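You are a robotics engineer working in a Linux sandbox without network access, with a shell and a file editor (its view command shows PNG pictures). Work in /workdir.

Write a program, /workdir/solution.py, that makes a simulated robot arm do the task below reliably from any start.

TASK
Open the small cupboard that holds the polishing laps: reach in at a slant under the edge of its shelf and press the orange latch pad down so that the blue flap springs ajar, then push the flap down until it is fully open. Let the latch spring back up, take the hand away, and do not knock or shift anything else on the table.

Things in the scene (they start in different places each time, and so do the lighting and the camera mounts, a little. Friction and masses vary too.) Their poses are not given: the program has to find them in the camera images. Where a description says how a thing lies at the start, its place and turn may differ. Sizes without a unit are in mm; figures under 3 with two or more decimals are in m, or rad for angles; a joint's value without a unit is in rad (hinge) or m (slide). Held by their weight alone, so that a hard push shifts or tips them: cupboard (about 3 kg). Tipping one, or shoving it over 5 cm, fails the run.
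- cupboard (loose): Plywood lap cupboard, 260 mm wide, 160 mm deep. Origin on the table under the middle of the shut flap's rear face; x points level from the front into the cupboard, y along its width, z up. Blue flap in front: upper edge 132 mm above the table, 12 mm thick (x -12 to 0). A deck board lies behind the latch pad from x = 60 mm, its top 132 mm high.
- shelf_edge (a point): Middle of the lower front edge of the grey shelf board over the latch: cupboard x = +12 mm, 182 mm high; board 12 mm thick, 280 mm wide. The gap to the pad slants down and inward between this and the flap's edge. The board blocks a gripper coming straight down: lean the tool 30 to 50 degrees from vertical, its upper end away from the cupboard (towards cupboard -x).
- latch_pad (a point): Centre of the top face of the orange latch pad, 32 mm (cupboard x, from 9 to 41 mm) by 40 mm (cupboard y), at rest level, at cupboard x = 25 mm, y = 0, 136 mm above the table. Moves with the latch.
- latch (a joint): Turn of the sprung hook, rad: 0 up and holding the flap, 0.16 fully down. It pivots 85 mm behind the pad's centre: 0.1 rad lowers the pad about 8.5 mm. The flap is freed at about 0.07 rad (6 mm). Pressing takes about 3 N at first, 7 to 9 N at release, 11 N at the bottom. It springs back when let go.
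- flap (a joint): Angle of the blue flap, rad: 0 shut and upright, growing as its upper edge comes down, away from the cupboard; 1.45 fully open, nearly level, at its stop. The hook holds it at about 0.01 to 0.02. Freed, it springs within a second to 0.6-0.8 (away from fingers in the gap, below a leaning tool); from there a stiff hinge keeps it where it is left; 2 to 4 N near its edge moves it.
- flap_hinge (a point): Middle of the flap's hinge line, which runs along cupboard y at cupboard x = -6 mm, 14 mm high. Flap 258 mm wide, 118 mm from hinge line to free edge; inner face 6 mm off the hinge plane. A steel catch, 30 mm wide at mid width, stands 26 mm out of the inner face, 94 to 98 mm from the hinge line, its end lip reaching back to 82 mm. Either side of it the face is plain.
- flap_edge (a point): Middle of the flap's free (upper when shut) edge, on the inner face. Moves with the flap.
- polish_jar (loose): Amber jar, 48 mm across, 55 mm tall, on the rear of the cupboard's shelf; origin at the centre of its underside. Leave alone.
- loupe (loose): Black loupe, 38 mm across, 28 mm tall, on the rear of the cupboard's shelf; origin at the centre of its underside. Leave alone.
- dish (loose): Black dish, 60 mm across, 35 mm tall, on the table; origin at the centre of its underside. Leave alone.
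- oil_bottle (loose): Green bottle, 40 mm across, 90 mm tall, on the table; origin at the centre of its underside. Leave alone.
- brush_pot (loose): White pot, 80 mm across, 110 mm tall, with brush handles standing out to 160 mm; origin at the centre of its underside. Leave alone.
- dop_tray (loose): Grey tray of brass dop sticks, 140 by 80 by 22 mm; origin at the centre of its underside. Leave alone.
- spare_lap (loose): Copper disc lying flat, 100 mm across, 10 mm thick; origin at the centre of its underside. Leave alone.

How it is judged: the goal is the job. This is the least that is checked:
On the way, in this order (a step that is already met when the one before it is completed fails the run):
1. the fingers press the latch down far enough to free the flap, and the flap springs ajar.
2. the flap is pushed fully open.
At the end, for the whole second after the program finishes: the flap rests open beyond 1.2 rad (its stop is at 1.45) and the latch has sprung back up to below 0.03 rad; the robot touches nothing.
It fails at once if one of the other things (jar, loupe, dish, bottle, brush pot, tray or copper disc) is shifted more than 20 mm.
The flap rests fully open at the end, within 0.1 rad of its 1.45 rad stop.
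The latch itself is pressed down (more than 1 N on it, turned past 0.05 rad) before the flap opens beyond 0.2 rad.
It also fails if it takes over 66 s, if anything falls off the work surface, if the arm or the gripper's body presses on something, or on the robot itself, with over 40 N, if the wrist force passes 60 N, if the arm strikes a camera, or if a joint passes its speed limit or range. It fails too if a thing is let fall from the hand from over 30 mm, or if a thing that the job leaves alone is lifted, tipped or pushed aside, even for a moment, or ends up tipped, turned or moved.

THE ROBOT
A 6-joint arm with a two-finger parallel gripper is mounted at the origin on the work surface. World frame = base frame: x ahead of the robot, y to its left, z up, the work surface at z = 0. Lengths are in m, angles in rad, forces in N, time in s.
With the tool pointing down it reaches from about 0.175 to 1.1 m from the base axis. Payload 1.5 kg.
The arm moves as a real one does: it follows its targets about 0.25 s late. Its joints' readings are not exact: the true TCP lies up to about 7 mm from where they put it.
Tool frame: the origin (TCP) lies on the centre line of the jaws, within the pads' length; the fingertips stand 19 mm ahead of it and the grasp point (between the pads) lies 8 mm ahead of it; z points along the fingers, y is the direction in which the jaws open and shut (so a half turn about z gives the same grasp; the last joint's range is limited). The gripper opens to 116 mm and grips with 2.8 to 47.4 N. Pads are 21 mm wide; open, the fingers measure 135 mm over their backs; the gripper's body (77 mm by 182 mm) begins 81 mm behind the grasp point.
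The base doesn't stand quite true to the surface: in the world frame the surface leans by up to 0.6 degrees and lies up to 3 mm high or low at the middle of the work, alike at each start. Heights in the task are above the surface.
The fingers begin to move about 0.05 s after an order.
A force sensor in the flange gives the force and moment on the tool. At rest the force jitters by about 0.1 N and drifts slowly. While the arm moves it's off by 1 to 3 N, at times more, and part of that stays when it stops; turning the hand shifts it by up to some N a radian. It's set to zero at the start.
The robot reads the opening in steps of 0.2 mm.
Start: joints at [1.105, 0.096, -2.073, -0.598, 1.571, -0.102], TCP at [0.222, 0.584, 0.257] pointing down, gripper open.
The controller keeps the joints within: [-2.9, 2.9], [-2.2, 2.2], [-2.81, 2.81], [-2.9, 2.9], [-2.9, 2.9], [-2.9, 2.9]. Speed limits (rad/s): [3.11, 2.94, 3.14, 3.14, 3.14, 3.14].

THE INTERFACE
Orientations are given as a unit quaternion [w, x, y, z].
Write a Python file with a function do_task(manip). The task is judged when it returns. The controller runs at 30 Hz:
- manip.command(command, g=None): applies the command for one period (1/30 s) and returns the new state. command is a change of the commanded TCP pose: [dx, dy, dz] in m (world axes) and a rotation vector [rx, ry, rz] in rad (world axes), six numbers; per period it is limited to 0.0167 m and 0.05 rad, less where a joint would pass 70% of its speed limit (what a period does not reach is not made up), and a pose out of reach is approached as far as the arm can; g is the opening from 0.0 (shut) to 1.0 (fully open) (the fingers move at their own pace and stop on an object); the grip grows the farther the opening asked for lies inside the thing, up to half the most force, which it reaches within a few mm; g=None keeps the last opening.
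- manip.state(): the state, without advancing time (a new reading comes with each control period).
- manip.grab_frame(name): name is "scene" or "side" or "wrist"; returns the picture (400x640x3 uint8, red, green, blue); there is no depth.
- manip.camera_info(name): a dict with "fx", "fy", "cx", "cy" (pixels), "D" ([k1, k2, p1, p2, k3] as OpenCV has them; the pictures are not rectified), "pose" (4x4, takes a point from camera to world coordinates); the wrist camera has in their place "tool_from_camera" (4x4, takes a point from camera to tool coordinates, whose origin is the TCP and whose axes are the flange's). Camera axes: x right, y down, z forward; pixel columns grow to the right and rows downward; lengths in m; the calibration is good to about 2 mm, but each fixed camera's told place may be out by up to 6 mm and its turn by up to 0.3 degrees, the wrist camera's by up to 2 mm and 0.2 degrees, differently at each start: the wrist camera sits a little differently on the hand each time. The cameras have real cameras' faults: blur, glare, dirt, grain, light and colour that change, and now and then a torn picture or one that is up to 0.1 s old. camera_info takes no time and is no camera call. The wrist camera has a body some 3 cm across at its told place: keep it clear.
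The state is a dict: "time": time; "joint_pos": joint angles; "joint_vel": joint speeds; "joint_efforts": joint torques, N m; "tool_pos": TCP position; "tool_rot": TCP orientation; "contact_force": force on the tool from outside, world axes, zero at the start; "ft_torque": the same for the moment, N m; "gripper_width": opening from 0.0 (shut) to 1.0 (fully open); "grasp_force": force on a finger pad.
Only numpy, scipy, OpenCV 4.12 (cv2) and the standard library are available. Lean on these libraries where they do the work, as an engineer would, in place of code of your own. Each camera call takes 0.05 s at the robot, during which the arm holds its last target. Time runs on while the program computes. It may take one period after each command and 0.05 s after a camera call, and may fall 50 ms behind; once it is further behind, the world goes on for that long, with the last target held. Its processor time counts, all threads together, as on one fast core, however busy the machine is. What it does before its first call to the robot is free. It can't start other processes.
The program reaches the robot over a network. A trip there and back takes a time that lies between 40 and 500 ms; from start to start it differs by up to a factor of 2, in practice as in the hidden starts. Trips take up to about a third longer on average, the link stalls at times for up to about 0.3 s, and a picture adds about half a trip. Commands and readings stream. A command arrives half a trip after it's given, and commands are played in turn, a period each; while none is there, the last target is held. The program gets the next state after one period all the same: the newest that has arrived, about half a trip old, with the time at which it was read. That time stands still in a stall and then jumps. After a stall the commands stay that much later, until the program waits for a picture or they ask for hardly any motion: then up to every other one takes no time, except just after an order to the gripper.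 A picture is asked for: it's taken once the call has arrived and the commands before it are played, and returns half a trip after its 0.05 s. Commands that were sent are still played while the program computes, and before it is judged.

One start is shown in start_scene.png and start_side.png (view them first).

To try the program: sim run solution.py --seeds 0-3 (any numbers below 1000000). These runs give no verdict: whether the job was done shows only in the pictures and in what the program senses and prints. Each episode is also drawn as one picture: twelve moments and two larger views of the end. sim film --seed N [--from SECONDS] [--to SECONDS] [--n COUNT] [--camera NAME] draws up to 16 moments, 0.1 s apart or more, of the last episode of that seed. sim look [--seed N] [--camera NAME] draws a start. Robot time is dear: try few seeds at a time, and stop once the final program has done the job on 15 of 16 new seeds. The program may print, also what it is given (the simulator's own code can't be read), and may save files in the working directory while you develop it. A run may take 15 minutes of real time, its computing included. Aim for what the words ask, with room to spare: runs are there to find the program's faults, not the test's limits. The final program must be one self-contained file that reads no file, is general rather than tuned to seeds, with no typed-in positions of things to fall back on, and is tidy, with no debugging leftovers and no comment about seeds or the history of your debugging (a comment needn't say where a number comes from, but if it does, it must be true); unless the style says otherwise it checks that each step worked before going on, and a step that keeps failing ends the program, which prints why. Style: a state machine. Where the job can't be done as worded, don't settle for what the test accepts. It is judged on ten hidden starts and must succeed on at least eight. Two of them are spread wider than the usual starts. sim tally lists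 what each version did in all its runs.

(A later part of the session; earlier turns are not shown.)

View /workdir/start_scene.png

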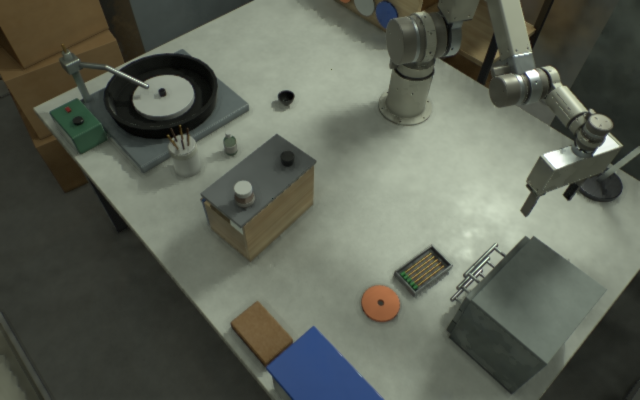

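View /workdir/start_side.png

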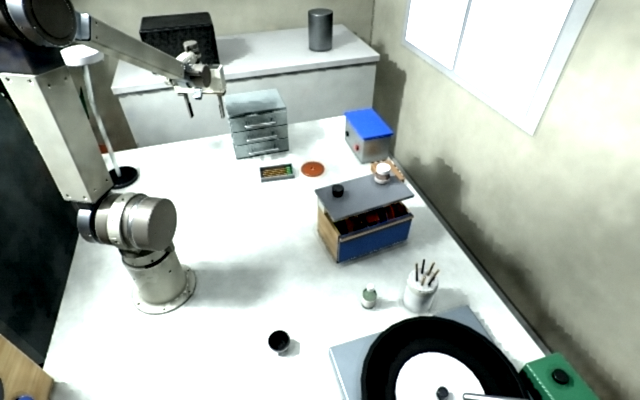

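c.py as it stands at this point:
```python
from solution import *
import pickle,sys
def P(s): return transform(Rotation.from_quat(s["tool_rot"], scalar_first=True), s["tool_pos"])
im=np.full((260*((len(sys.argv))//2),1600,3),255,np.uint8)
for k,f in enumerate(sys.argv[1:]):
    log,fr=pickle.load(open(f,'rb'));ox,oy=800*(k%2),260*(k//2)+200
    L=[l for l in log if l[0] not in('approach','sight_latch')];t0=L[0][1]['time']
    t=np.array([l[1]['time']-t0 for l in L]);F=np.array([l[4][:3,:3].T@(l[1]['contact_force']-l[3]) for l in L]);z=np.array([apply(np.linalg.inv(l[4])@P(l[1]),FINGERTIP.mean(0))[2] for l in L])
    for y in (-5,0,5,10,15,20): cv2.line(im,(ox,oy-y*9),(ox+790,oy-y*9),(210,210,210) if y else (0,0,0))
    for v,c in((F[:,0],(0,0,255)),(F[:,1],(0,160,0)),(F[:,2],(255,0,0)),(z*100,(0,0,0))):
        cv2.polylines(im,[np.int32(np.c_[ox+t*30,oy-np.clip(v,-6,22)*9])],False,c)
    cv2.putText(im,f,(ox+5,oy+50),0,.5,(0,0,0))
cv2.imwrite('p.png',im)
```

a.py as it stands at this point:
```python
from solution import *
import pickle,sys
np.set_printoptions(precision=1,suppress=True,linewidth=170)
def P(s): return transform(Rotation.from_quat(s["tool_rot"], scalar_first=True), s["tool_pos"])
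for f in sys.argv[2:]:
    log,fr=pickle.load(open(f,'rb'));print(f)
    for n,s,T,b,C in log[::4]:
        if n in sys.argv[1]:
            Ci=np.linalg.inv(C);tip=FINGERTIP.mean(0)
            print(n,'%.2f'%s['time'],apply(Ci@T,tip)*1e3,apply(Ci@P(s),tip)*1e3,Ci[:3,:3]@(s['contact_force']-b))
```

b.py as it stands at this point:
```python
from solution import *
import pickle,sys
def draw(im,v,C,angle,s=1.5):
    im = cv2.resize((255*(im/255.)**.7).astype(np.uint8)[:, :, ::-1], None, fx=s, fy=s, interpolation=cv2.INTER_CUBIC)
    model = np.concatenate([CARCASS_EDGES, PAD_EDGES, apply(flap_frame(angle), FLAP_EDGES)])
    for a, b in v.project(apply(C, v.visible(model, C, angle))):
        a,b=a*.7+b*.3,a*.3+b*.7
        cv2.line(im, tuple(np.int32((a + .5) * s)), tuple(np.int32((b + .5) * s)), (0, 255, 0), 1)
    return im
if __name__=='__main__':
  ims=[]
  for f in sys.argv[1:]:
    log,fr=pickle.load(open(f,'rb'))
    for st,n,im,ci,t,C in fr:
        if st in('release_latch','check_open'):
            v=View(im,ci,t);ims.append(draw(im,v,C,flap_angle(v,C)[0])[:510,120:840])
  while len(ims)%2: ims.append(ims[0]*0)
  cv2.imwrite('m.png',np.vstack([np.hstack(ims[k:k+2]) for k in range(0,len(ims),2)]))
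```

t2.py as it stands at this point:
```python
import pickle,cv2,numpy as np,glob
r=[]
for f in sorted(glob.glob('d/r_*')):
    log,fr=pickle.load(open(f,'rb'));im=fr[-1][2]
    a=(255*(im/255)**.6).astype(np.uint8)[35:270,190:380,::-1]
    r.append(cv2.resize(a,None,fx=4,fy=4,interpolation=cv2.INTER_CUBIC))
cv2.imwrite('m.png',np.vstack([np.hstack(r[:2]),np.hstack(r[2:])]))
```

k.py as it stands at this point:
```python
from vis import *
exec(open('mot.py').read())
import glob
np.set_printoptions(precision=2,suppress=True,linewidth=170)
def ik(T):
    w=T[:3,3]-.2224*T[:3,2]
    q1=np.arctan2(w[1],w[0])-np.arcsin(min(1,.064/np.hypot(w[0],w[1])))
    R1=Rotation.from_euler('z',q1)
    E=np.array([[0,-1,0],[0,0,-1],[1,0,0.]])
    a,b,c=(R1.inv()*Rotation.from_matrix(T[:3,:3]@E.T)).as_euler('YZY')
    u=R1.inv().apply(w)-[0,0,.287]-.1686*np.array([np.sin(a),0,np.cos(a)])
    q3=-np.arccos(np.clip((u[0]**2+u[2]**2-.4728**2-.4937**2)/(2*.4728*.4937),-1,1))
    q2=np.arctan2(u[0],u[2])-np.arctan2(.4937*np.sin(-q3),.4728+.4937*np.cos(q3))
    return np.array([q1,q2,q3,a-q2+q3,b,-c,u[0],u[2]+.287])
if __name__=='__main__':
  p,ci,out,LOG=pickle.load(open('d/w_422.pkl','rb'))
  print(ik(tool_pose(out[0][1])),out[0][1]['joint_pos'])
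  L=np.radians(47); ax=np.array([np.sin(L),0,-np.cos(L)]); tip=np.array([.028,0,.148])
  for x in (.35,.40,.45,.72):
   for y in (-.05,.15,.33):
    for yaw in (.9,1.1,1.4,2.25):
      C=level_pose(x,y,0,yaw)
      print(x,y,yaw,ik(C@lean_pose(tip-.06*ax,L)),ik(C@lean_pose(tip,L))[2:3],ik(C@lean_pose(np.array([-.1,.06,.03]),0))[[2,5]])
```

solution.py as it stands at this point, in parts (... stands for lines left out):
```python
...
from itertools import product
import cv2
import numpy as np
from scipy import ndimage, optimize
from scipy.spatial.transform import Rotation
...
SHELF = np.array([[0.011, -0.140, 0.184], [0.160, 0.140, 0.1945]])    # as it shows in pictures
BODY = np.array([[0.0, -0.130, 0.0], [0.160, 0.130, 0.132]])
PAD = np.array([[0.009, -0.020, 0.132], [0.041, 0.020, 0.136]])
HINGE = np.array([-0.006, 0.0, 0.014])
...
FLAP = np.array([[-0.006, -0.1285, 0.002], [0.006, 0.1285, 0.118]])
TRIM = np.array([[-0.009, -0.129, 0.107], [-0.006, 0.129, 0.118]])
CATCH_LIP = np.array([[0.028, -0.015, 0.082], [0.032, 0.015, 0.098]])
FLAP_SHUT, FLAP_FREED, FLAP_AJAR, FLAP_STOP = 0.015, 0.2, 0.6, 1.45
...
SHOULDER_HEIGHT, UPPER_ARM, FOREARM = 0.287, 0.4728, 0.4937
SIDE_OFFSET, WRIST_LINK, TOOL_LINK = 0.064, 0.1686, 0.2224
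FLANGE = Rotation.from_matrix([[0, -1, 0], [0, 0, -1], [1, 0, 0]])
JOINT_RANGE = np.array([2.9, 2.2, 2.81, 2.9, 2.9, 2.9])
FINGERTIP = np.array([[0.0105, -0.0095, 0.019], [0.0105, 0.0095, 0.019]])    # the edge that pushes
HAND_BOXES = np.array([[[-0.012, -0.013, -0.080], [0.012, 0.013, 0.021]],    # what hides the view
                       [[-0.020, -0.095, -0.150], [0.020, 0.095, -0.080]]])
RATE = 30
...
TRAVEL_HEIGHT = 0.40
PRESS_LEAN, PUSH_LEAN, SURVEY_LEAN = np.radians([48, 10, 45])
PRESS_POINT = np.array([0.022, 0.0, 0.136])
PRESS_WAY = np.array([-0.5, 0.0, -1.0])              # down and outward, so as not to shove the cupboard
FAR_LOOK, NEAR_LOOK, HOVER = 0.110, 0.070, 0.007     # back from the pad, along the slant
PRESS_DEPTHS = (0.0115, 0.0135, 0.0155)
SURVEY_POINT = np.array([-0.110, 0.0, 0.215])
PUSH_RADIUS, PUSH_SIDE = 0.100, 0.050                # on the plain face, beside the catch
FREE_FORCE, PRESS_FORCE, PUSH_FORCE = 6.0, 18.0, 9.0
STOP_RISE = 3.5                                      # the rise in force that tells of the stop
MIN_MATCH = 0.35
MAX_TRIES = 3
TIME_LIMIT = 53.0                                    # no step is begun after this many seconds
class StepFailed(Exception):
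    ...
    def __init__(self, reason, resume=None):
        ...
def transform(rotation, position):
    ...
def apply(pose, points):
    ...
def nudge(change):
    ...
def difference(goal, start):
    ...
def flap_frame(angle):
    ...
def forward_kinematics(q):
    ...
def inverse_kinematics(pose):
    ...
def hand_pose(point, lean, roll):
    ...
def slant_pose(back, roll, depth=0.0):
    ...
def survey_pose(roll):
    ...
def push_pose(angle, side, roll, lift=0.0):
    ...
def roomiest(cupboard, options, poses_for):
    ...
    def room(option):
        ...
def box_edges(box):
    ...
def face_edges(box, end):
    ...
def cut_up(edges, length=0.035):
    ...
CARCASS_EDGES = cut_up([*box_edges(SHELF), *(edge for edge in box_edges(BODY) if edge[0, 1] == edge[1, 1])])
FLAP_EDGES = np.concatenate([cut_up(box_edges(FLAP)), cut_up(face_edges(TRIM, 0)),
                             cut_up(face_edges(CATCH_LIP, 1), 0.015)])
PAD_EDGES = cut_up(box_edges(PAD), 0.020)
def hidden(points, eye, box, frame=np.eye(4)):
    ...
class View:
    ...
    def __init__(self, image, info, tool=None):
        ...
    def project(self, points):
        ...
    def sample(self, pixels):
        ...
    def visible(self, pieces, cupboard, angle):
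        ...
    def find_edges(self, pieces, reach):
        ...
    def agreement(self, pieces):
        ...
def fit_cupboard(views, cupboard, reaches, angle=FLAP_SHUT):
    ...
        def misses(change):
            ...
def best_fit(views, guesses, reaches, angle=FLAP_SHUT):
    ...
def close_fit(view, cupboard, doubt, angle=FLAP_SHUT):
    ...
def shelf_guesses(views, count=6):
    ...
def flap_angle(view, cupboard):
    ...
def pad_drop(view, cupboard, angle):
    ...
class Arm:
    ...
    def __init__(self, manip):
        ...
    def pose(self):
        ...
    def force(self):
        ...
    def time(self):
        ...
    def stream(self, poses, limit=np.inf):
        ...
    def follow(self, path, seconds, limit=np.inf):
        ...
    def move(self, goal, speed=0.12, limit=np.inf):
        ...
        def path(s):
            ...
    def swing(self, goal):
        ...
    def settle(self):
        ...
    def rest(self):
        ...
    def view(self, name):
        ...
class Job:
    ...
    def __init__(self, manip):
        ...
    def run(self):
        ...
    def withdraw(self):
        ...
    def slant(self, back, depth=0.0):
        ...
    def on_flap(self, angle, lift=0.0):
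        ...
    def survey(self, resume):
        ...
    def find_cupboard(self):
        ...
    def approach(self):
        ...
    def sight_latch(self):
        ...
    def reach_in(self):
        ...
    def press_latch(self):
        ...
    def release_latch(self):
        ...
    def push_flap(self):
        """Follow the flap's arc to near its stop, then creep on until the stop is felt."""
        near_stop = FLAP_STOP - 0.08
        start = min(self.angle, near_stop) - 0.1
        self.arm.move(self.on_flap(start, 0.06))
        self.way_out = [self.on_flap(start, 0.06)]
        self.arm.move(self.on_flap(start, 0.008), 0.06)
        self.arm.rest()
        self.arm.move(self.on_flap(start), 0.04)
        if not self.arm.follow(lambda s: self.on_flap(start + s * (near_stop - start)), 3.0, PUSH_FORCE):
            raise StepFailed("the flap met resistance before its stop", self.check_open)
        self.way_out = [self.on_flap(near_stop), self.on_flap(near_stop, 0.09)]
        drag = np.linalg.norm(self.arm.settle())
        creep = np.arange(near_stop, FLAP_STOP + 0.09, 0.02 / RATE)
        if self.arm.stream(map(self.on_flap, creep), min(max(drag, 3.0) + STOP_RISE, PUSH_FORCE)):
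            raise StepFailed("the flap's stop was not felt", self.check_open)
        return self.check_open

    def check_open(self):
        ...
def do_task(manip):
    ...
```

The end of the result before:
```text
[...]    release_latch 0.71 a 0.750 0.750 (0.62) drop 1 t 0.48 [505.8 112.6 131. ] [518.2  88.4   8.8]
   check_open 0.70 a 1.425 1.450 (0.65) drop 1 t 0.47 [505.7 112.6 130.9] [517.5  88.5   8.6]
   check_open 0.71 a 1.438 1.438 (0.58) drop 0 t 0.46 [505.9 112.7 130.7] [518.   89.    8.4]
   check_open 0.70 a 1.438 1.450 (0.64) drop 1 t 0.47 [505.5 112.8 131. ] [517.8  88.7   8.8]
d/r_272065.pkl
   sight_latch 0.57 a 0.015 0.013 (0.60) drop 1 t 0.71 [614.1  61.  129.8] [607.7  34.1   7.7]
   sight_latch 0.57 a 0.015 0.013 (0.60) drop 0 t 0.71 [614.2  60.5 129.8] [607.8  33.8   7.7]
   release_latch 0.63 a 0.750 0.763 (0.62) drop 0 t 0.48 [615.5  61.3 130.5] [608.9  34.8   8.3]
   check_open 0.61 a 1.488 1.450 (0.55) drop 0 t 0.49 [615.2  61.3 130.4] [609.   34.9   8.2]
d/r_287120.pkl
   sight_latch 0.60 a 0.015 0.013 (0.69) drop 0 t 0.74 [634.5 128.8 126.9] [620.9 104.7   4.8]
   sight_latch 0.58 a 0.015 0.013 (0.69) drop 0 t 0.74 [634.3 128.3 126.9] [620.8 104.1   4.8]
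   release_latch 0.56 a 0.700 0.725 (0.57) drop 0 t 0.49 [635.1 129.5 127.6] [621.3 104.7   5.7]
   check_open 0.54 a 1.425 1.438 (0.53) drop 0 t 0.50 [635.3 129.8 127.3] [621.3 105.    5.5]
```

```bash
cd /workdir; sed -i 's/near_stop = FLAP_STOP - 0.08/near_stop = FLAP_STOP - 0.09/; s/FLAP_STOP + 0.09, 0.02/FLAP_STOP + 0.1, 0.02/' solution.py; mkdir -p old; mv d/r_* old/; cat solution.py hook.py > dev.py; sim run dev.py --seeds 8,10,20-25 | grep -v drawn; python3 c.py d/r_*
```

View /workdir/p.png

```text
seed 8: ran (38.27 s, 1.77 s of it while the program computed)
  peaks (forces smoothed over 0.04 s; joint_speed as a share of its limit): {'wrist_N': 13.77, 'joint_speed': 0.21}
  printed:
    Done: the flap rests at 1.44 rad and the hand is clear.
    0.0 find_cupboard  fit 0.59 yaw 1.72 
    1.0 approach [532.7 306.7 126. ] 
    7.7 sight_latch [532.7 306.7 126. ] fit 0.60 yaw 1.71 fit 0.59 yaw 1.71 fit 0.59 yaw 1.72 fit 0.58 yaw 1.72 
    10.8 reach_in [529.7 309.1 128.8] F[ 0.2 -0.   0.1] 
    13.8 press_latch [529.7 309.1 128.8] F[-5.9  1.3 10.3] a=0.588(0.33) 
    17.3 release_latch [ 20.7  -0.5 126.8] a=0.688(0.63) fit 0.54 yaw 1.72 fit 0.54 yaw 1.72 a=0.688(0.60) 
    21.2 push_flap [529.9 309.6 129.1] F[ 3.2 -0.  -2.6] F[ 0.9 -1.6  2.3] 
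    32.3 check_open [-104.2   50.3   33.3] a=1.438(0.57) fit 0.56 yaw 1.72 fit 0.57 yaw 1.72 a=1.438(0.55) drop 0 | rolls [0. 0.] 0.05
    d/r_286520.pkl
seed 10: ran (38.54 s, 1.97 s of it while the program computed)
  peaks (forces smoothed over 0.04 s; joint_speed as a share of its limit): {'wrist_N': 15.5, 'joint_speed': 0.22}
  printed:
    Done: the flap rests at 1.45 rad and the hand is clear.
    0.0 find_cupboard  fit 0.58 yaw 1.76 
    1.3 approach [659.4 152.8 137.3] 
    8.2 sight_latch [659.4 152.8 137.3] fit 0.64 yaw 1.75 fit 0.65 yaw 1.75 fit 0.63 yaw 1.75 fit 0.63 yaw 1.75 
    11.2 reach_in [657.9 147.1 128.7] F[-0.3 -0.2  0.2] 
    14.2 press_latch [657.9 147.1 128.7] F[-7.4  0.4 11.5] a=0.625(0.49) 
    17.7 release_latch [ 20.6  -1.4 126.1] a=0.713(0.64) fit 0.65 yaw 1.75 fit 0.65 yaw 1.75 a=0.725(0.65) 
    21.3 push_flap [658.4 149.  129. ] F[-1.2 -0.1 -0.2] F[2.5 0.1 1.5] 
    32.5 check_open [-104.2   50.    33.3] a=1.450(0.68) fit 0.66 yaw 1.75 fit 0.65 yaw 1.75 a=1.450(0.68) drop 0 | rolls [0. 0.] 0.05
    d/r_288989.pkl
seed 20: ran (38.13 s, 1.72 s of it while the program computed)
  peaks (forces smoothed over 0.04 s; joint_speed as a share of its limit): {'wrist_N': 16.71, 'joint_speed': 0.26}
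  printed:
    Done: the flap rests at 1.44 rad and the hand is clear.
    0.0 find_cupboard  fit 0.62 yaw 1.75 
    1.0 approach [411.3 174.1 130.2] 
    8.3 sight_latch [411.3 174.1 130.2] fit 0.64 yaw 1.73 fit 0.64 yaw 1.73 fit 0.62 yaw 1.73 fit 0.61 yaw 1.74 
    11.2 reach_in [409.2 177.7 129.9] F[0.1 0.1 0. ] 
    14.2 press_latch [409.2 177.7 129.9] F[-7.   3.8 10.9] a=0.638(0.45) 
    17.7 release_latch [ 19.5  -1.3 126.1] a=0.725(0.55) fit 0.61 yaw 1.74 fit 0.61 yaw 1.74 a=0.725(0.55) 
    21.4 push_flap [409.9 177.6 130.7] F[-0.2 -0.1  4.5] F[ 1.1 -2.6  2.4] 
    32.2 check_open [-104.   -49.6   33.8] a=1.438(0.59) fit 0.61 yaw 1.73 fit 0.62 yaw 1.74 a=1.438(0.62) drop 0 | rolls [0. 0.] -0.05
    d/r_260507.pkl
seed 21: ran (38.95 s, 1.62 s of it while the program computed)
  peaks (forces smoothed over 0.04 s; joint_speed as a share of its limit): {'wrist_N': 15.66, 'joint_speed': 0.25}
  printed:
    Done: the flap rests at 1.45 rad and the hand is clear.
    0.0 find_cupboard  fit 0.63 yaw 0.89 
    1.0 approach [587.6 105.4 128.4] 
    8.5 sight_latch [587.6 105.4 128.4] fit 0.65 yaw 0.89 fit 0.65 yaw 0.89 fit 0.66 yaw 0.89 fit 0.65 yaw 0.89 
    11.6 reach_in [588.3 105.7 128.8] F[ 0.4 -0.3  0.1] 
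    14.6 press_latch [588.3 105.7 128.8] F[-8.3 -0.2 11.1] a=0.625(0.41) 
    18.2 release_latch [ 20.2  -0.2 127.2] a=0.713(0.66) fit 0.64 yaw 0.89 fit 0.64 yaw 0.89 a=0.713(0.68) 
    22.0 push_flap [588.7 106.2 128.7] F[-2.3 -0.   0.2] F[ 2.2 -0.9  1.6] 
    33.0 check_open [-104.1   50.    33.9] a=1.463(0.68) fit 0.62 yaw 0.89 fit 0.62 yaw 0.89 a=1.450(0.67) drop 0 | rolls [0. 0.] 0.05
    d/r_264072.pkl
seed 22: ran (39.63 s, 1.67 s of it while the program computed)
  peaks (forces smoothed over 0.04 s; joint_speed as a share of its limit): {'wrist_N': 19.03, 'joint_speed': 0.3}
  printed:
    Done: the flap rests at 1.46 rad and the hand is clear.
    0.0 find_cupboard  fit 0.56 yaw 2.02 
    1.1 approach [543.4 -42.2 131.4] 
    9.1 sight_latch [543.4 -42.2 131.4] fit 0.65 yaw 1.99 fit 0.65 yaw 1.99 fit 0.64 yaw 2.00 fit 0.63 yaw 2.00 
    12.1 reach_in [541.6 -46.9 129.8] F[0.  0.2 0.3] 
    15.1 press_latch [541.6 -46.9 129.8] F[-12.5   6.8  12.1] a=0.613(0.40) 
    18.6 release_latch [ 18.   -1.5 127.2] a=0.738(0.60) fit 0.65 yaw 1.99 fit 0.65 yaw 2.00 a=0.738(0.59) 
    22.4 push_flap [542.2 -46.4 130. ] F[-0.6  0.4 -0.7] F[ 2.  -1.1  1.4] 
    33.6 check_open [-104.1   50.1   33.4] a=1.463(0.58) fit 0.66 yaw 2.00 fit 0.66 yaw 2.00 a=1.463(0.61) drop 0 | rolls [0. 0.] 0.05
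    d/r_268775.pkl
seed 23: ran (41.3 s, 2.05 s of it while the program computed)
  peaks (forces smoothed over 0.04 s; joint_speed as a share of its limit): {'wrist_N': 14.87, 'joint_speed': 0.2}
  printed:
    Trying again after check_open: the latch has not sprung back
    Done: the flap rests at 1.45 rad and the hand is clear.
    0.0 find_cupboard  fit 0.61 yaw 1.50 
    1.1 approach [623.8 145.5 128.1] 
    8.5 sight_latch [623.8 145.5 128.1] fit 0.64 yaw 1.49 fit 0.65 yaw 1.49 fit 0.62 yaw 1.49 fit 0.62 yaw 1.49 
    11.6 reach_in [626.7 142.3 130. ] F[0.1 0.2 0. ] 
    14.5 press_latch [626.7 142.3 130. ] F[-6.6  2.1 10.6] a=0.625(0.36) 
    18.1 release_latch [ 20.4  -0.7 126.4] a=0.750(0.57) fit 0.59 yaw 1.49 fit 0.59 yaw 1.49 a=0.763(0.56) 
    21.9 push_flap [627.2 141.6 130.8] F[-2.   0.2  2.3] F[ 0.  -1.7  1.8] 
    34.0 check_open [-104.5   50.    31.8] a=1.450(0.58) fit 0.59 yaw 1.49 fit 0.59 yaw 1.49 a=1.450(0.58) drop 3 
    38.6 check_open [-109.9    0.2  215. ] a=1.450(0.56) fit 0.58 yaw 1.49 fit 0.59 yaw 1.49 a=1.450(0.55) drop 2 | rolls [0. 0.] 0.05
    d/r_256099.pkl
seed 24: ran (37.63 s, 1.57 s of it while the program computed)
  peaks (forces smoothed over 0.04 s; joint_speed as a share of its limit): {'wrist_N': 15.57, 'joint_speed': 0.26}
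  printed:
    Done: the flap rests at 1.45 rad and the hand is clear.
    0.0 find_cupboard  fit 0.61 yaw 1.73 
    0.9 approach [410.  183.4 126.7] 
    8.2 sight_latch [410.  183.4 126.7] fit 0.65 yaw 1.71 fit 0.65 yaw 1.71 fit 0.64 yaw 1.71 fit 0.64 yaw 1.71 
    11.3 reach_in [411.9 183.7 128. ] F[ 0.2  0.  -0. ] 
    14.3 press_latch [411.9 183.7 128. ] F[-4.5  0.6 10.8] a=0.688(0.32) 
    17.9 release_latch [ 19.7  -1.8 126.5] a=0.763(0.64) fit 0.66 yaw 1.72 fit 0.66 yaw 1.71 a=0.763(0.58) 
    21.8 push_flap [412.3 184.9 128.2] F[ 1.1 -0.2  0.8] F[ 1.8 -1.4  1.5] 
    31.7 check_open [-103.6  -49.4   35.7] a=1.463(0.62) fit 0.68 yaw 1.71 fit 0.68 yaw 1.71 a=1.450(0.60) drop 0 | rolls [0. 0.] -0.05
    d/r_281919.pkl
seed 25: ran (38.13 s, 1.73 s of it while the program computed)
  peaks (forces smoothed over 0.04 s; joint_speed as a share of its limit): {'wrist_N': 13.99, 'joint_speed': 0.26}
  printed:
    Done: the flap rests at 1.44 rad and the hand is clear.
    0.0 find_cupboard  fit 0.58 yaw 1.81 
    0.8 approach [515.7  89.3 136.2] 
    8.2 sight_latch [515.7  89.3 136.2] fit 0.62 yaw 1.80 fit 0.60 yaw 1.80 fit 0.58 yaw 1.80 fit 0.58 yaw 1.80 
    11.2 reach_in [514.4  87.6 130. ] F[0.3 0.2 0.2] 
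    14.1 press_latch [514.4  87.6 130. ] F[-6.1  1.5 10.8] a=0.638(0.44) 
    17.4 release_latch [ 20.4  -1.5 125.5] a=0.738(0.64) fit 0.55 yaw 1.80 fit 0.56 yaw 1.80 a=0.750(0.66) 
    21.0 push_flap [515.4  89.  130. ] F[-0.2  0.3 -0.1] F[ 1.9 -0.3  1.4] 
    32.1 check_open [-104.2   50.    33.2] a=1.438(0.64) fit 0.55 yaw 1.80 fit 0.56 yaw 1.80 a=1.438(0.64) drop 0 | rolls [0. 0.] 0.05
    d/r_275466.pkl
8 run
```

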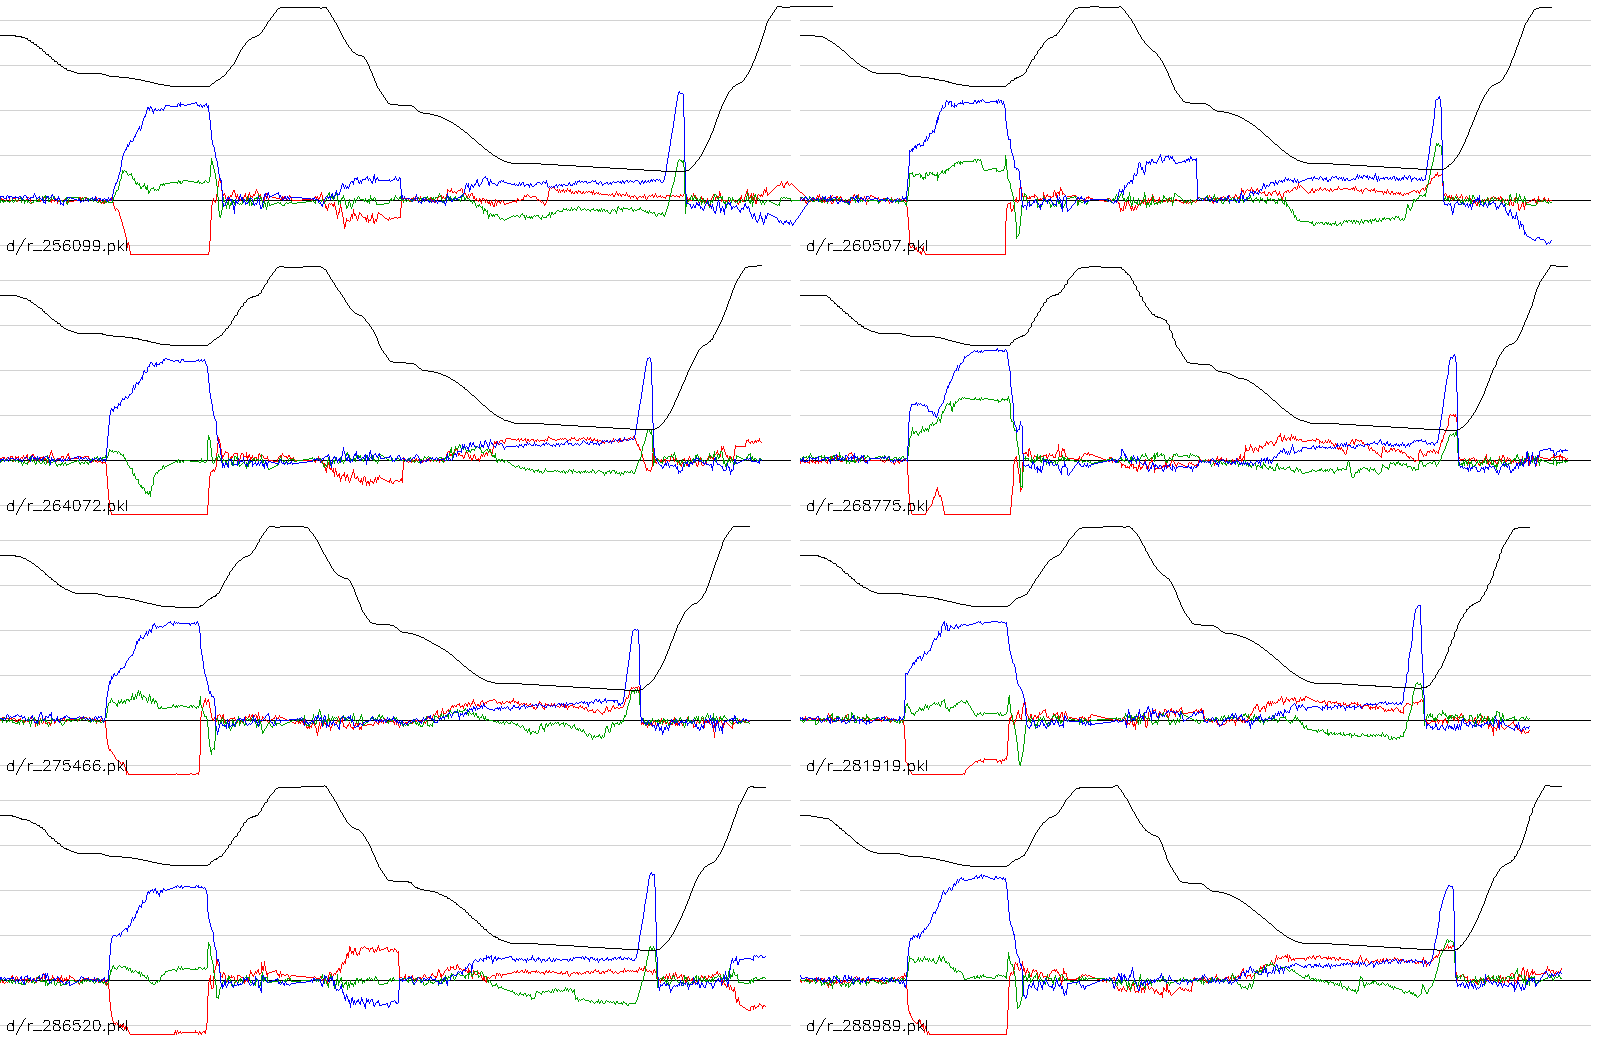

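```bash
cd /workdir; python3 a.py press_latch d/r_268775.pkl; ls pics | grep _22; cat > t2.py <<'E'
from solution import *
from b import draw
import pickle
r=[]
for f,ks in (('256099',(-1,-2,-3)),('268775',(-3,-4,-1))):
    log,fr=pickle.load(open(f'd/r_{f}.pkl','rb'));row=[]
    for k in ks:
        st,n,im,ci,t,C=fr[k];v=View(im,ci,t);a=flap_angle(v,C)[0]
        if st!='press_latch': C=close_fit(v,C,.004,a)[1]
        row.append(draw(im,v,C,a,6)[1050:1600,1700:2300])
    r.append(np.hstack(row))
cv2.imwrite('m.png',np.vstack(r))
E
python3 t2.py; sim film --seed 22 --from 12 --to 36 --n 9 --camera side
```

View /workdir/m.png

```text
d/r_268775.pkl
press_latch 15.23 [ 17.4   0.  140.3] [ 17.2   0.1 140.4] [-0.3  0.2 -0.3]
press_latch 15.37 [ 19.6  -0.  138.8] [ 17.2   0.1 140.4] [-0.1  0.  -0. ]
press_latch 15.50 [ 21.9   0.  137.4] [ 17.6   0.1 140.1] [-0.1  0.2 -0.2]
press_latch 15.63 [ 22.5  -0.  137. ] [ 19.    0.1 139.1] [-0.1  0.2  0.1]
press_latch 15.77 [ 22.4   0.  136.8] [ 20.3   0.  137.8] [-4.4  2.3  5.2]
press_latch 15.90 [ 22.2   0.  136.4] [ 20.4  -0.2 137.3] [-6.4  2.9  6.2]
press_latch 16.03 [ 21.9  -0.  135.7] [ 20.4  -0.3 137. ] [-6.4  2.9  6. ]
press_latch 16.17 [ 21.4   0.  134.9] [ 20.5  -0.3 136.9] [-6.4  3.1  6.1]
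press_latch 16.30 [ 20.9  -0.  133.9] [ 20.4  -0.3 136.8] [-6.4  3.5  6. ]
press_latch 16.43 [ 20.4   0.  132.7] [ 20.4  -0.4 136.8] [-5.2  3.7  5.4]
press_latch 16.57 [ 19.8  -0.  131.5] [ 20.3  -0.4 136.7] [-4.1  3.9  5. ]
press_latch 16.70 [ 19.1   0.  130.3] [ 20.2  -0.5 136.6] [-3.1  4.3  5. ]
press_latch 16.83 [ 18.5  -0.  129.1] [ 20.   -0.7 135.5] [-4.3  4.9  6. ]
press_latch 16.97 [ 17.9   0.  127.9] [ 19.7  -0.9 134.3] [-6.   5.7  7.3]
press_latch 17.10 [ 17.4   0.  126.9] [ 19.3  -1.  133. ] [-8.3  6.2  8.6]
press_latch 17.23 [ 17.  -0. 126.] [ 19.1  -1.1 131.8] [-8.5  6.3  9.5]
press_latch 17.37 [ 16.6  -0.  125.3] [ 18.8  -1.2 130.6] [-10.    6.5  10.5]
press_latch 17.50 [ 16.4  -0.  124.8] [ 18.5  -1.3 129.5] [-11.3   6.7  10.8]
press_latch 17.63 [ 16.3  -0.  124.5] [ 18.3  -1.3 128.6] [-12.4   6.8  11.3]
press_latch 18.04 [ 16.3   0.  124.5] [ 18.1  -1.5 127.3] [-12.3   6.8  12.1]
press_latch 18.18 [ 16.3   0.  124.5] [ 18.   -1.5 127.2] [-12.4   6.9  12.2]
film_32_22.png
picture: /workdir/pics/part_0_22.png
```

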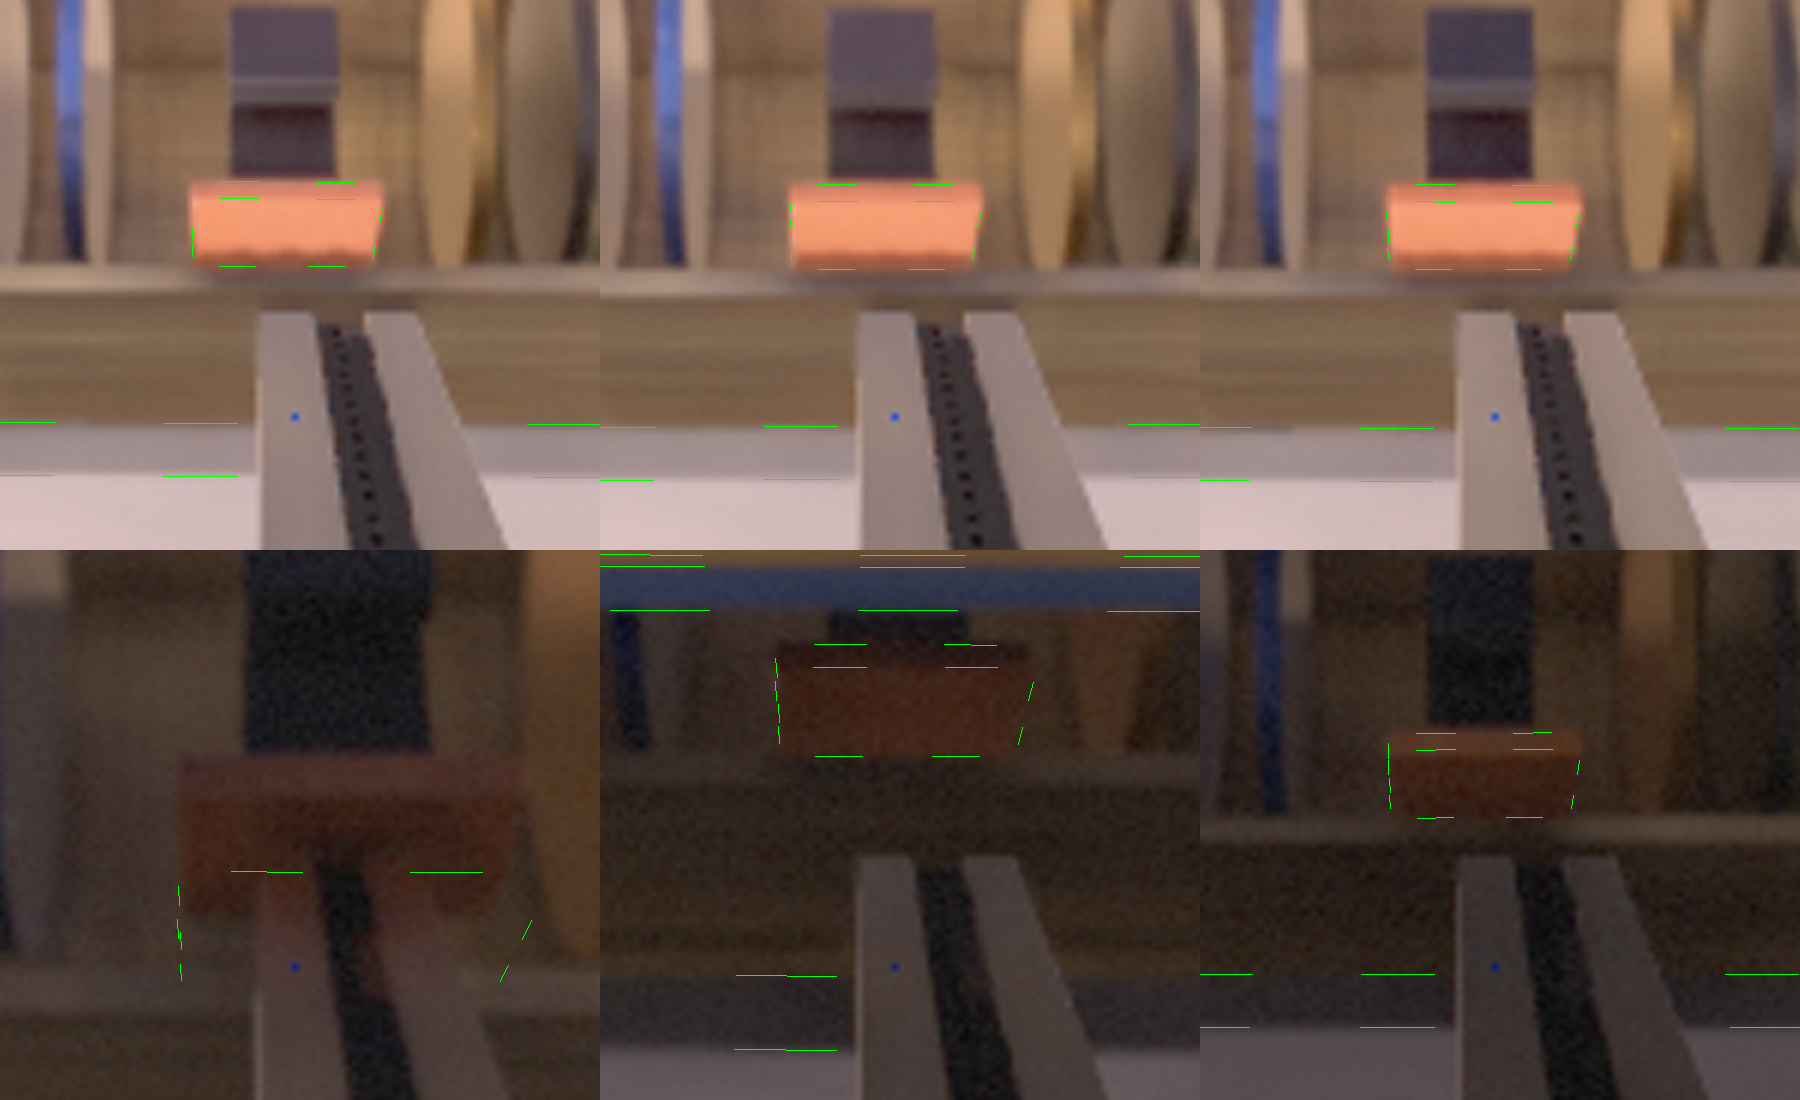

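View /workdir/pics/part_0_22.png

```bash
cd /workdir; sim film --seed 22 --from 12 --to 36 --n 9 --camera scene; cp $(ls -t pics/part* | head -1) m.png
```

View /workdir/m.png

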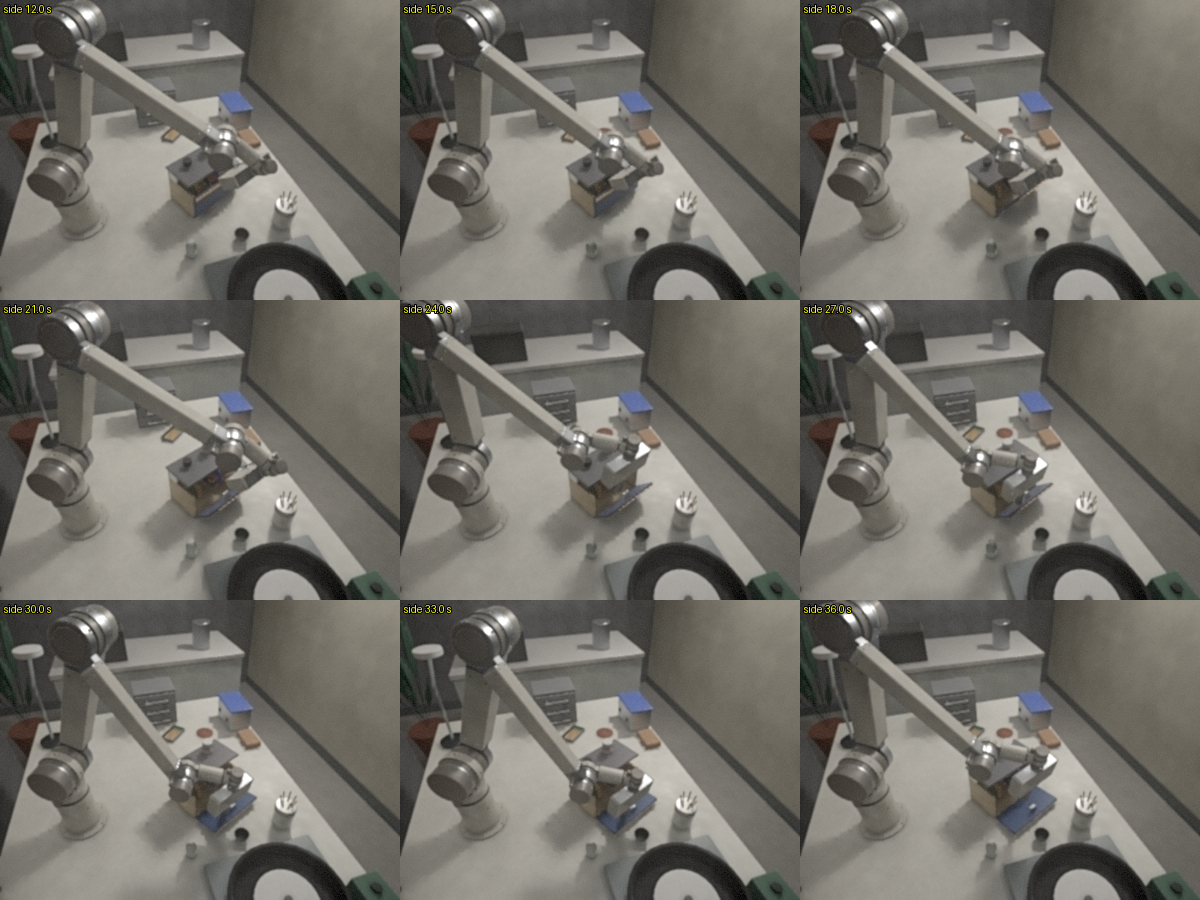

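```text
picture: /workdir/pics/part_1_22.png
```

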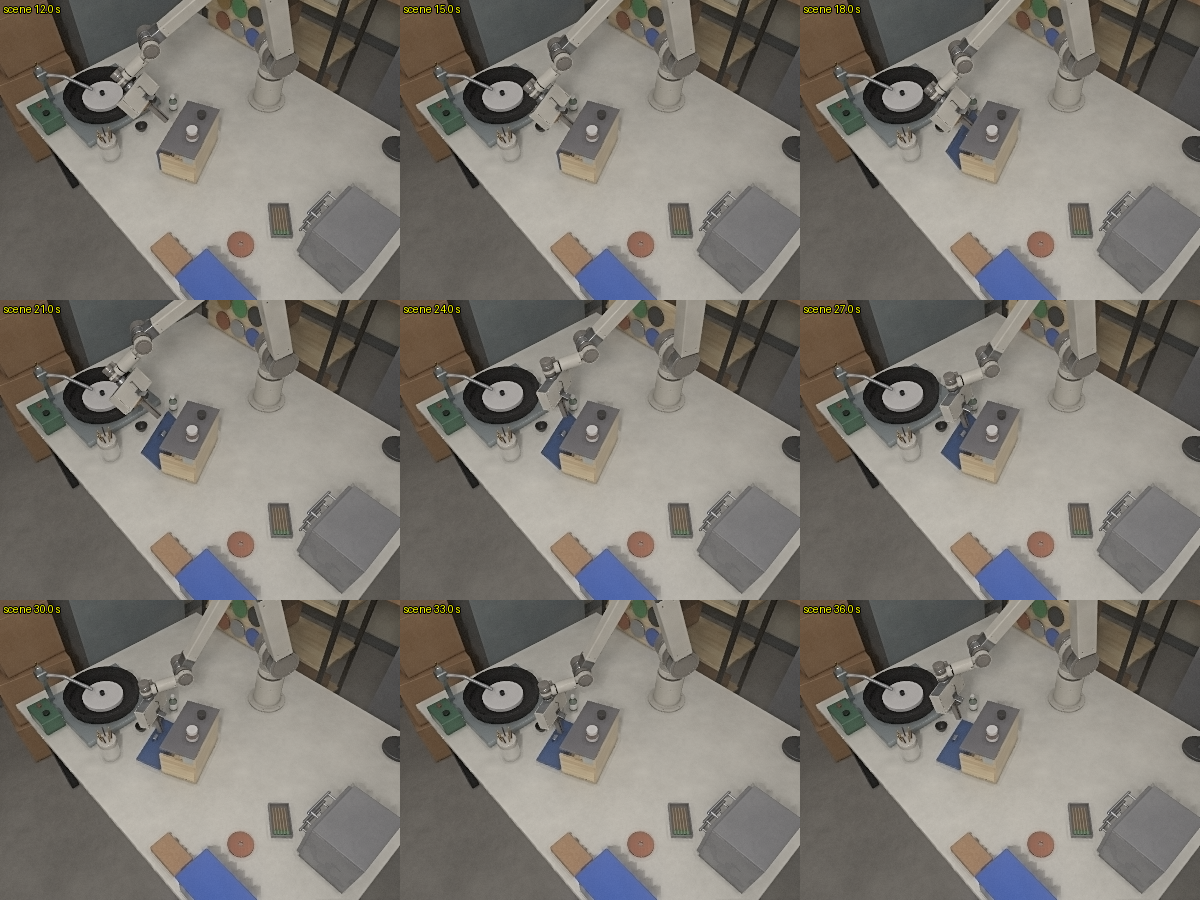

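```bash
cd /workdir; cat > k.py <<'E'
from solution import *
np.set_printoptions(precision=2,suppress=True,linewidth=170)
def room(C,poses): return np.nanmin(JOINT_RANGE-abs(np.array([inverse_kinematics(C@p) for p in poses])),0)
def clear(C,T):
    q=inverse_kinematics(C@T);b=Rotation.from_euler('z',q[0]);p=np.cumsum([q[1],-q[2],q[3]]);L=np.array([UPPER_ARM,FOREARM,WRIST_LINK])
    J=np.c_[np.cumsum(L*np.sin(p)),np.full(3,.064),.287+np.cumsum(L*np.cos(p))]
    pts=np.r_[np.linspace(J[1],J[2],8),np.linspace(J[1],J[1]-[0,.1,0],4),np.linspace(J[1]-[0,.064,0],J[0]-[0,.064,0],20)]
    pts=apply(np.linalg.inv(C),b.apply(pts))
    d=lambda B:np.linalg.norm(pts-np.clip(pts,*B),axis=1).min()
    return d(SHELF),d(np.array([[.09,-.12,.19],[.155,.12,.25]]))
for x,y in product((.36,.39,.42,.45),(0,.1,.2,.3)):
    print(x,y,end=' ')
    for yaw in (.85,1.0,1.15,1.3):
        C=nudge([x,y,0,0,0,yaw]);R=np.radians([0,6,-6,12,-12])
        print(np.array([max(room(C,[slant_pose(FAR_LOOK,r),slant_pose(0,r,.012)]).min() for r in R),max(room(C,[survey_pose(r)]).min() for r in R),max(room(C,[push_pose(1.45,s,r)]).min() for r in np.radians([0,10,-10,20,-20]) for s in(.05,-.05))]),end=' ')
    print()
for x,y,yaw in product((.4,.55,.7),(-.08,.3),(1.57,2.0,2.3)):
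    C=nudge([x,y,0,0,0,yaw]);print(x,y,yaw,np.array([clear(C,T) for T in(slant_pose(0,0,.012),push_pose(.55,.05,0),push_pose(1.45,.05,0),push_pose(1.45,-.05,0))]).ravel()*1e3)
E
python3 k.py
```

```text
0.36 0 [0.01 0.2  0.2 ] [0.09 0.28 0.25] [0.16 0.36 0.3 ] [0.23 0.44 0.35] 
0.36 0.1 [-0.08  0.06  0.12] [-0.02  0.14  0.18] [0.05 0.22 0.23] [0.13 0.3  0.29] 
0.36 0.2 [-0.14 -0.09  0.09] [-0.05  0.    0.15] [0.02 0.1  0.21] [0.08 0.19 0.28] 
0.36 0.3 [-0.08 -0.18  0.11] [-0.07 -0.11  0.18] [-0.   -0.01  0.24] [0.08 0.1  0.31] 
0.39 0 [0.06 0.21 0.26] [0.14 0.3  0.31] [0.21 0.39 0.36] [0.28 0.47 0.41] 
0.39 0.1 [-0.01  0.07  0.18] [0.04 0.16 0.24] [0.11 0.25 0.3 ] [0.18 0.34 0.35] 
0.39 0.2 [-0.09 -0.08  0.15] [-0.    0.03  0.21] [0.09 0.13 0.28] [0.14 0.23 0.34] 
0.39 0.3 [-0.04 -0.13  0.18] [-0.01 -0.05  0.24] [0.06 0.04 0.31] [0.14 0.15 0.37] 
0.42 0 [0.12 0.23 0.31] [0.19 0.33 0.37] [0.26 0.42 0.42] [0.34 0.51 0.47] 
0.42 0.1 [0.05 0.08 0.24] [0.1  0.19 0.3 ] [0.17 0.29 0.36] [0.24 0.38 0.42] 
0.42 0.2 [-0.03 -0.04  0.21] [0.05 0.06 0.28] [0.15 0.17 0.34] [0.2  0.28 0.41] 
0.42 0.3 [ 0.02 -0.07  0.24] [0.05 0.   0.3 ] [0.12 0.1  0.37] [0.2  0.2  0.44] 
0.45 0 [0.17 0.26 0.37] [0.24 0.36 0.43] [0.32 0.46 0.49] [0.39 0.55 0.54] 
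0.45 0.1 [0.09 0.11 0.3 ] [0.17 0.22 0.37] [0.23 0.33 0.43] [0.3  0.43 0.49] 
0.45 0.2 [0.03 0.   0.28] [0.1  0.1  0.35] [0.2  0.21 0.41] [0.27 0.33 0.47] 
0.45 0.3 [ 0.08 -0.01  0.3 ] [0.12 0.06 0.37] [0.18 0.15 0.44] [0.26 0.26 0.5 ] 
0.4 -0.08 1.57 [190.52 212.11 162.05 149.25 109.51 136.55 108.58 139.92]
0.4 -0.08 2.0 [190.6  212.08 161.99 123.07 101.54  93.76 101.45 105.34]
0.4 -0.08 2.3 [190.69 212.22 161.83 121.   101.74  82.67 101.45  90.1 ]
0.4 0.3 1.57 [194.37 250.15 175.8  197.45 166.09 227.15 166.09 227.15]
0.4 0.3 2.0 [190.52 228.74 172.41 191.79 148.98 207.79 143.75 198.72]
0.4 0.3 2.3 [190.64 213.94 164.21 166.26 122.96 166.69 118.29 160.14]
0.55 -0.08 1.57 [190.66 213.65 163.77 164.25 121.97 164.77 116.82 157.46]
0.55 -0.08 2.0 [190.54 212.18 161.9  129.96 102.15 108.63 101.93 114.67]
0.55 -0.08 2.3 [190.65 212.13 161.85 120.92 101.46  87.54 101.66  95.01]
0.55 0.3 1.57 [194.37 250.15 175.8  197.45 166.09 227.15 166.09 227.15]
0.55 0.3 2.0 [190.51 224.94 169.73 185.42 144.12 201.35 137.3  189.87]
0.55 0.3 2.3 [190.6  212.95 162.98 159.48 118.88 158.56 113.69 151.39]
0.7 -0.08 1.57 [190.51 216.96 165.75 172.4  131.65 182.02 123.82 169.6 ]
0.7 -0.08 2.0 [190.52 212.24 161.83 136.11 104.48 120.66 103.02 121.52]
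0.7 -0.08 2.3 [190.62 212.09 161.92 121.8  101.49  92.11 101.87  98.74]
0.7 0.3 1.57 [194.37 250.15 175.8  197.45 166.09 227.15 166.09 227.15]
0.7 0.3 2.0 [190.53 222.84 168.3  181.66 141.3  197.49 133.36 184.23]
0.7 0.3 2.3 [190.57 212.57 162.46 155.08 116.53 153.58 111.05 145.78]
/workdir/solution.py:103: RuntimeWarning: invalid value encountered in arccos
  bend = np.arccos((out ** 2 + up ** 2 - UPPER_ARM ** 2 - FOREARM ** 2) / (2 * UPPER_ARM * FOREARM))
/workdir/k.py:3: RuntimeWarning: All-NaN slice encountered
  def room(C,poses): return np.nanmin(JOINT_RANGE-abs(np.array([inverse_kinematics(C@p) for p in poses])),0)
```

```bash
cd /workdir; cat > k2.py <<'E'
from solution import *
import solution as S
np.set_printoptions(precision=2,suppress=True,linewidth=170)
def hp(point,lean,roll,sw):
    turn = Rotation.from_euler("ZYX", [sw,np.pi - lean, roll]);edge = turn.apply(FINGERTIP);low=edge[edge[:,2].argmin()]
    return transform(turn, point - np.array([min(edge[:,0]) if not roll else low[0], edge[:, 1].mean(), low[2]]))
g=lambda lo,hi:np.array(list(product(*[np.linspace(a,b,n) for a,b,n in zip(lo,hi,(21,9,60))])))
fing=g([-.0105,-.011,-.073],[.0105,.011,.019]);body=g([-.0385,-.091,-.15],[.0385,.091,-.073])
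SH=np.array([[.012,-.14,.182],[.16,.14,.194]]);FL=np.array([[-.015,-.13,0],[0,.13,.132]])
d=lambda p,B:np.linalg.norm(p-np.clip(p,*B),axis=1).min()*1e3
for r,sw in((0,0),(-12,0),(0,12),(-6,6),(-8,8),(-10,10),(-12,12),(-8,16),(0,20)):
    r_,s_=np.radians([r,sw]);o=[]
    for dep in(-.001,.0135):
        T=hp(PRESS_POINT+dep*PRESS_WAY,PRESS_LEAN,r_,s_);o+=[d(apply(T,fing),SH),d(apply(T,body),SH),d(apply(T,fing),FL),d(apply(T,body),FL)]
    rm=[]
    for x,y,yaw in((.39,.2,.85),(.39,.3,.85),(.39,.2,1.0),(.36,.1,1.0)):
        C=nudge([x,y,0,0,0,yaw]);rm.append(min((JOINT_RANGE-abs(inverse_kinematics(C@hp(p,l,r_,s_)))).min() for p,l in((PRESS_POINT,PRESS_LEAN),(PRESS_POINT+[-.082,0,.074],PRESS_LEAN),(SURVEY_POINT,SURVEY_LEAN))))
    print(r,sw,np.array(o).round(1),np.array(rm))
E
python3 k2.py
```

```text
0 0 [ 5.4 46.1 18.8 67.5 21.  41.8  3.2 63.2] [-0.21 -0.16 -0.12 -0.1 ]
-12 0 [ 5.4 27.2 18.8 48.5 21.  22.9  3.1 44.2] [-0.09 -0.13 -0.   -0.01]
0 12 [ 2.4 29.7 18.7 53.  17.9 25.5  3.2 46.2] [-0.12 -0.13 -0.04 -0.04]
-6 6 [ 5.  29.8 17.5 51.6 20.6 25.6  1.9 46.8] [-0.1  -0.13 -0.02 -0.03]
-8 8 [ 4.7 23.8 17.1 46.1 20.2 19.6  1.6 40.7] [-0.07 -0.11  0.02  0.01]
-10 10 [ 4.3 17.7 16.7 40.7 19.8 13.6  1.2 34.4] [-0.03 -0.09  0.07  0.05]
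-12 12 [ 3.8 11.2 16.3 35.7 19.2  7.1  0.9 27.7] [ 0.01 -0.06  0.11  0.09]
-8 16 [ 3.7 13.4 15.4 39.3 19.1  9.3  0.3 29.9] [-0.   -0.07  0.1   0.08]
0 20 [ 0.2 17.8 18.8 46.8 15.5 13.9  3.4 35.7] [-0.06 -0.1   0.03  0.02]
```

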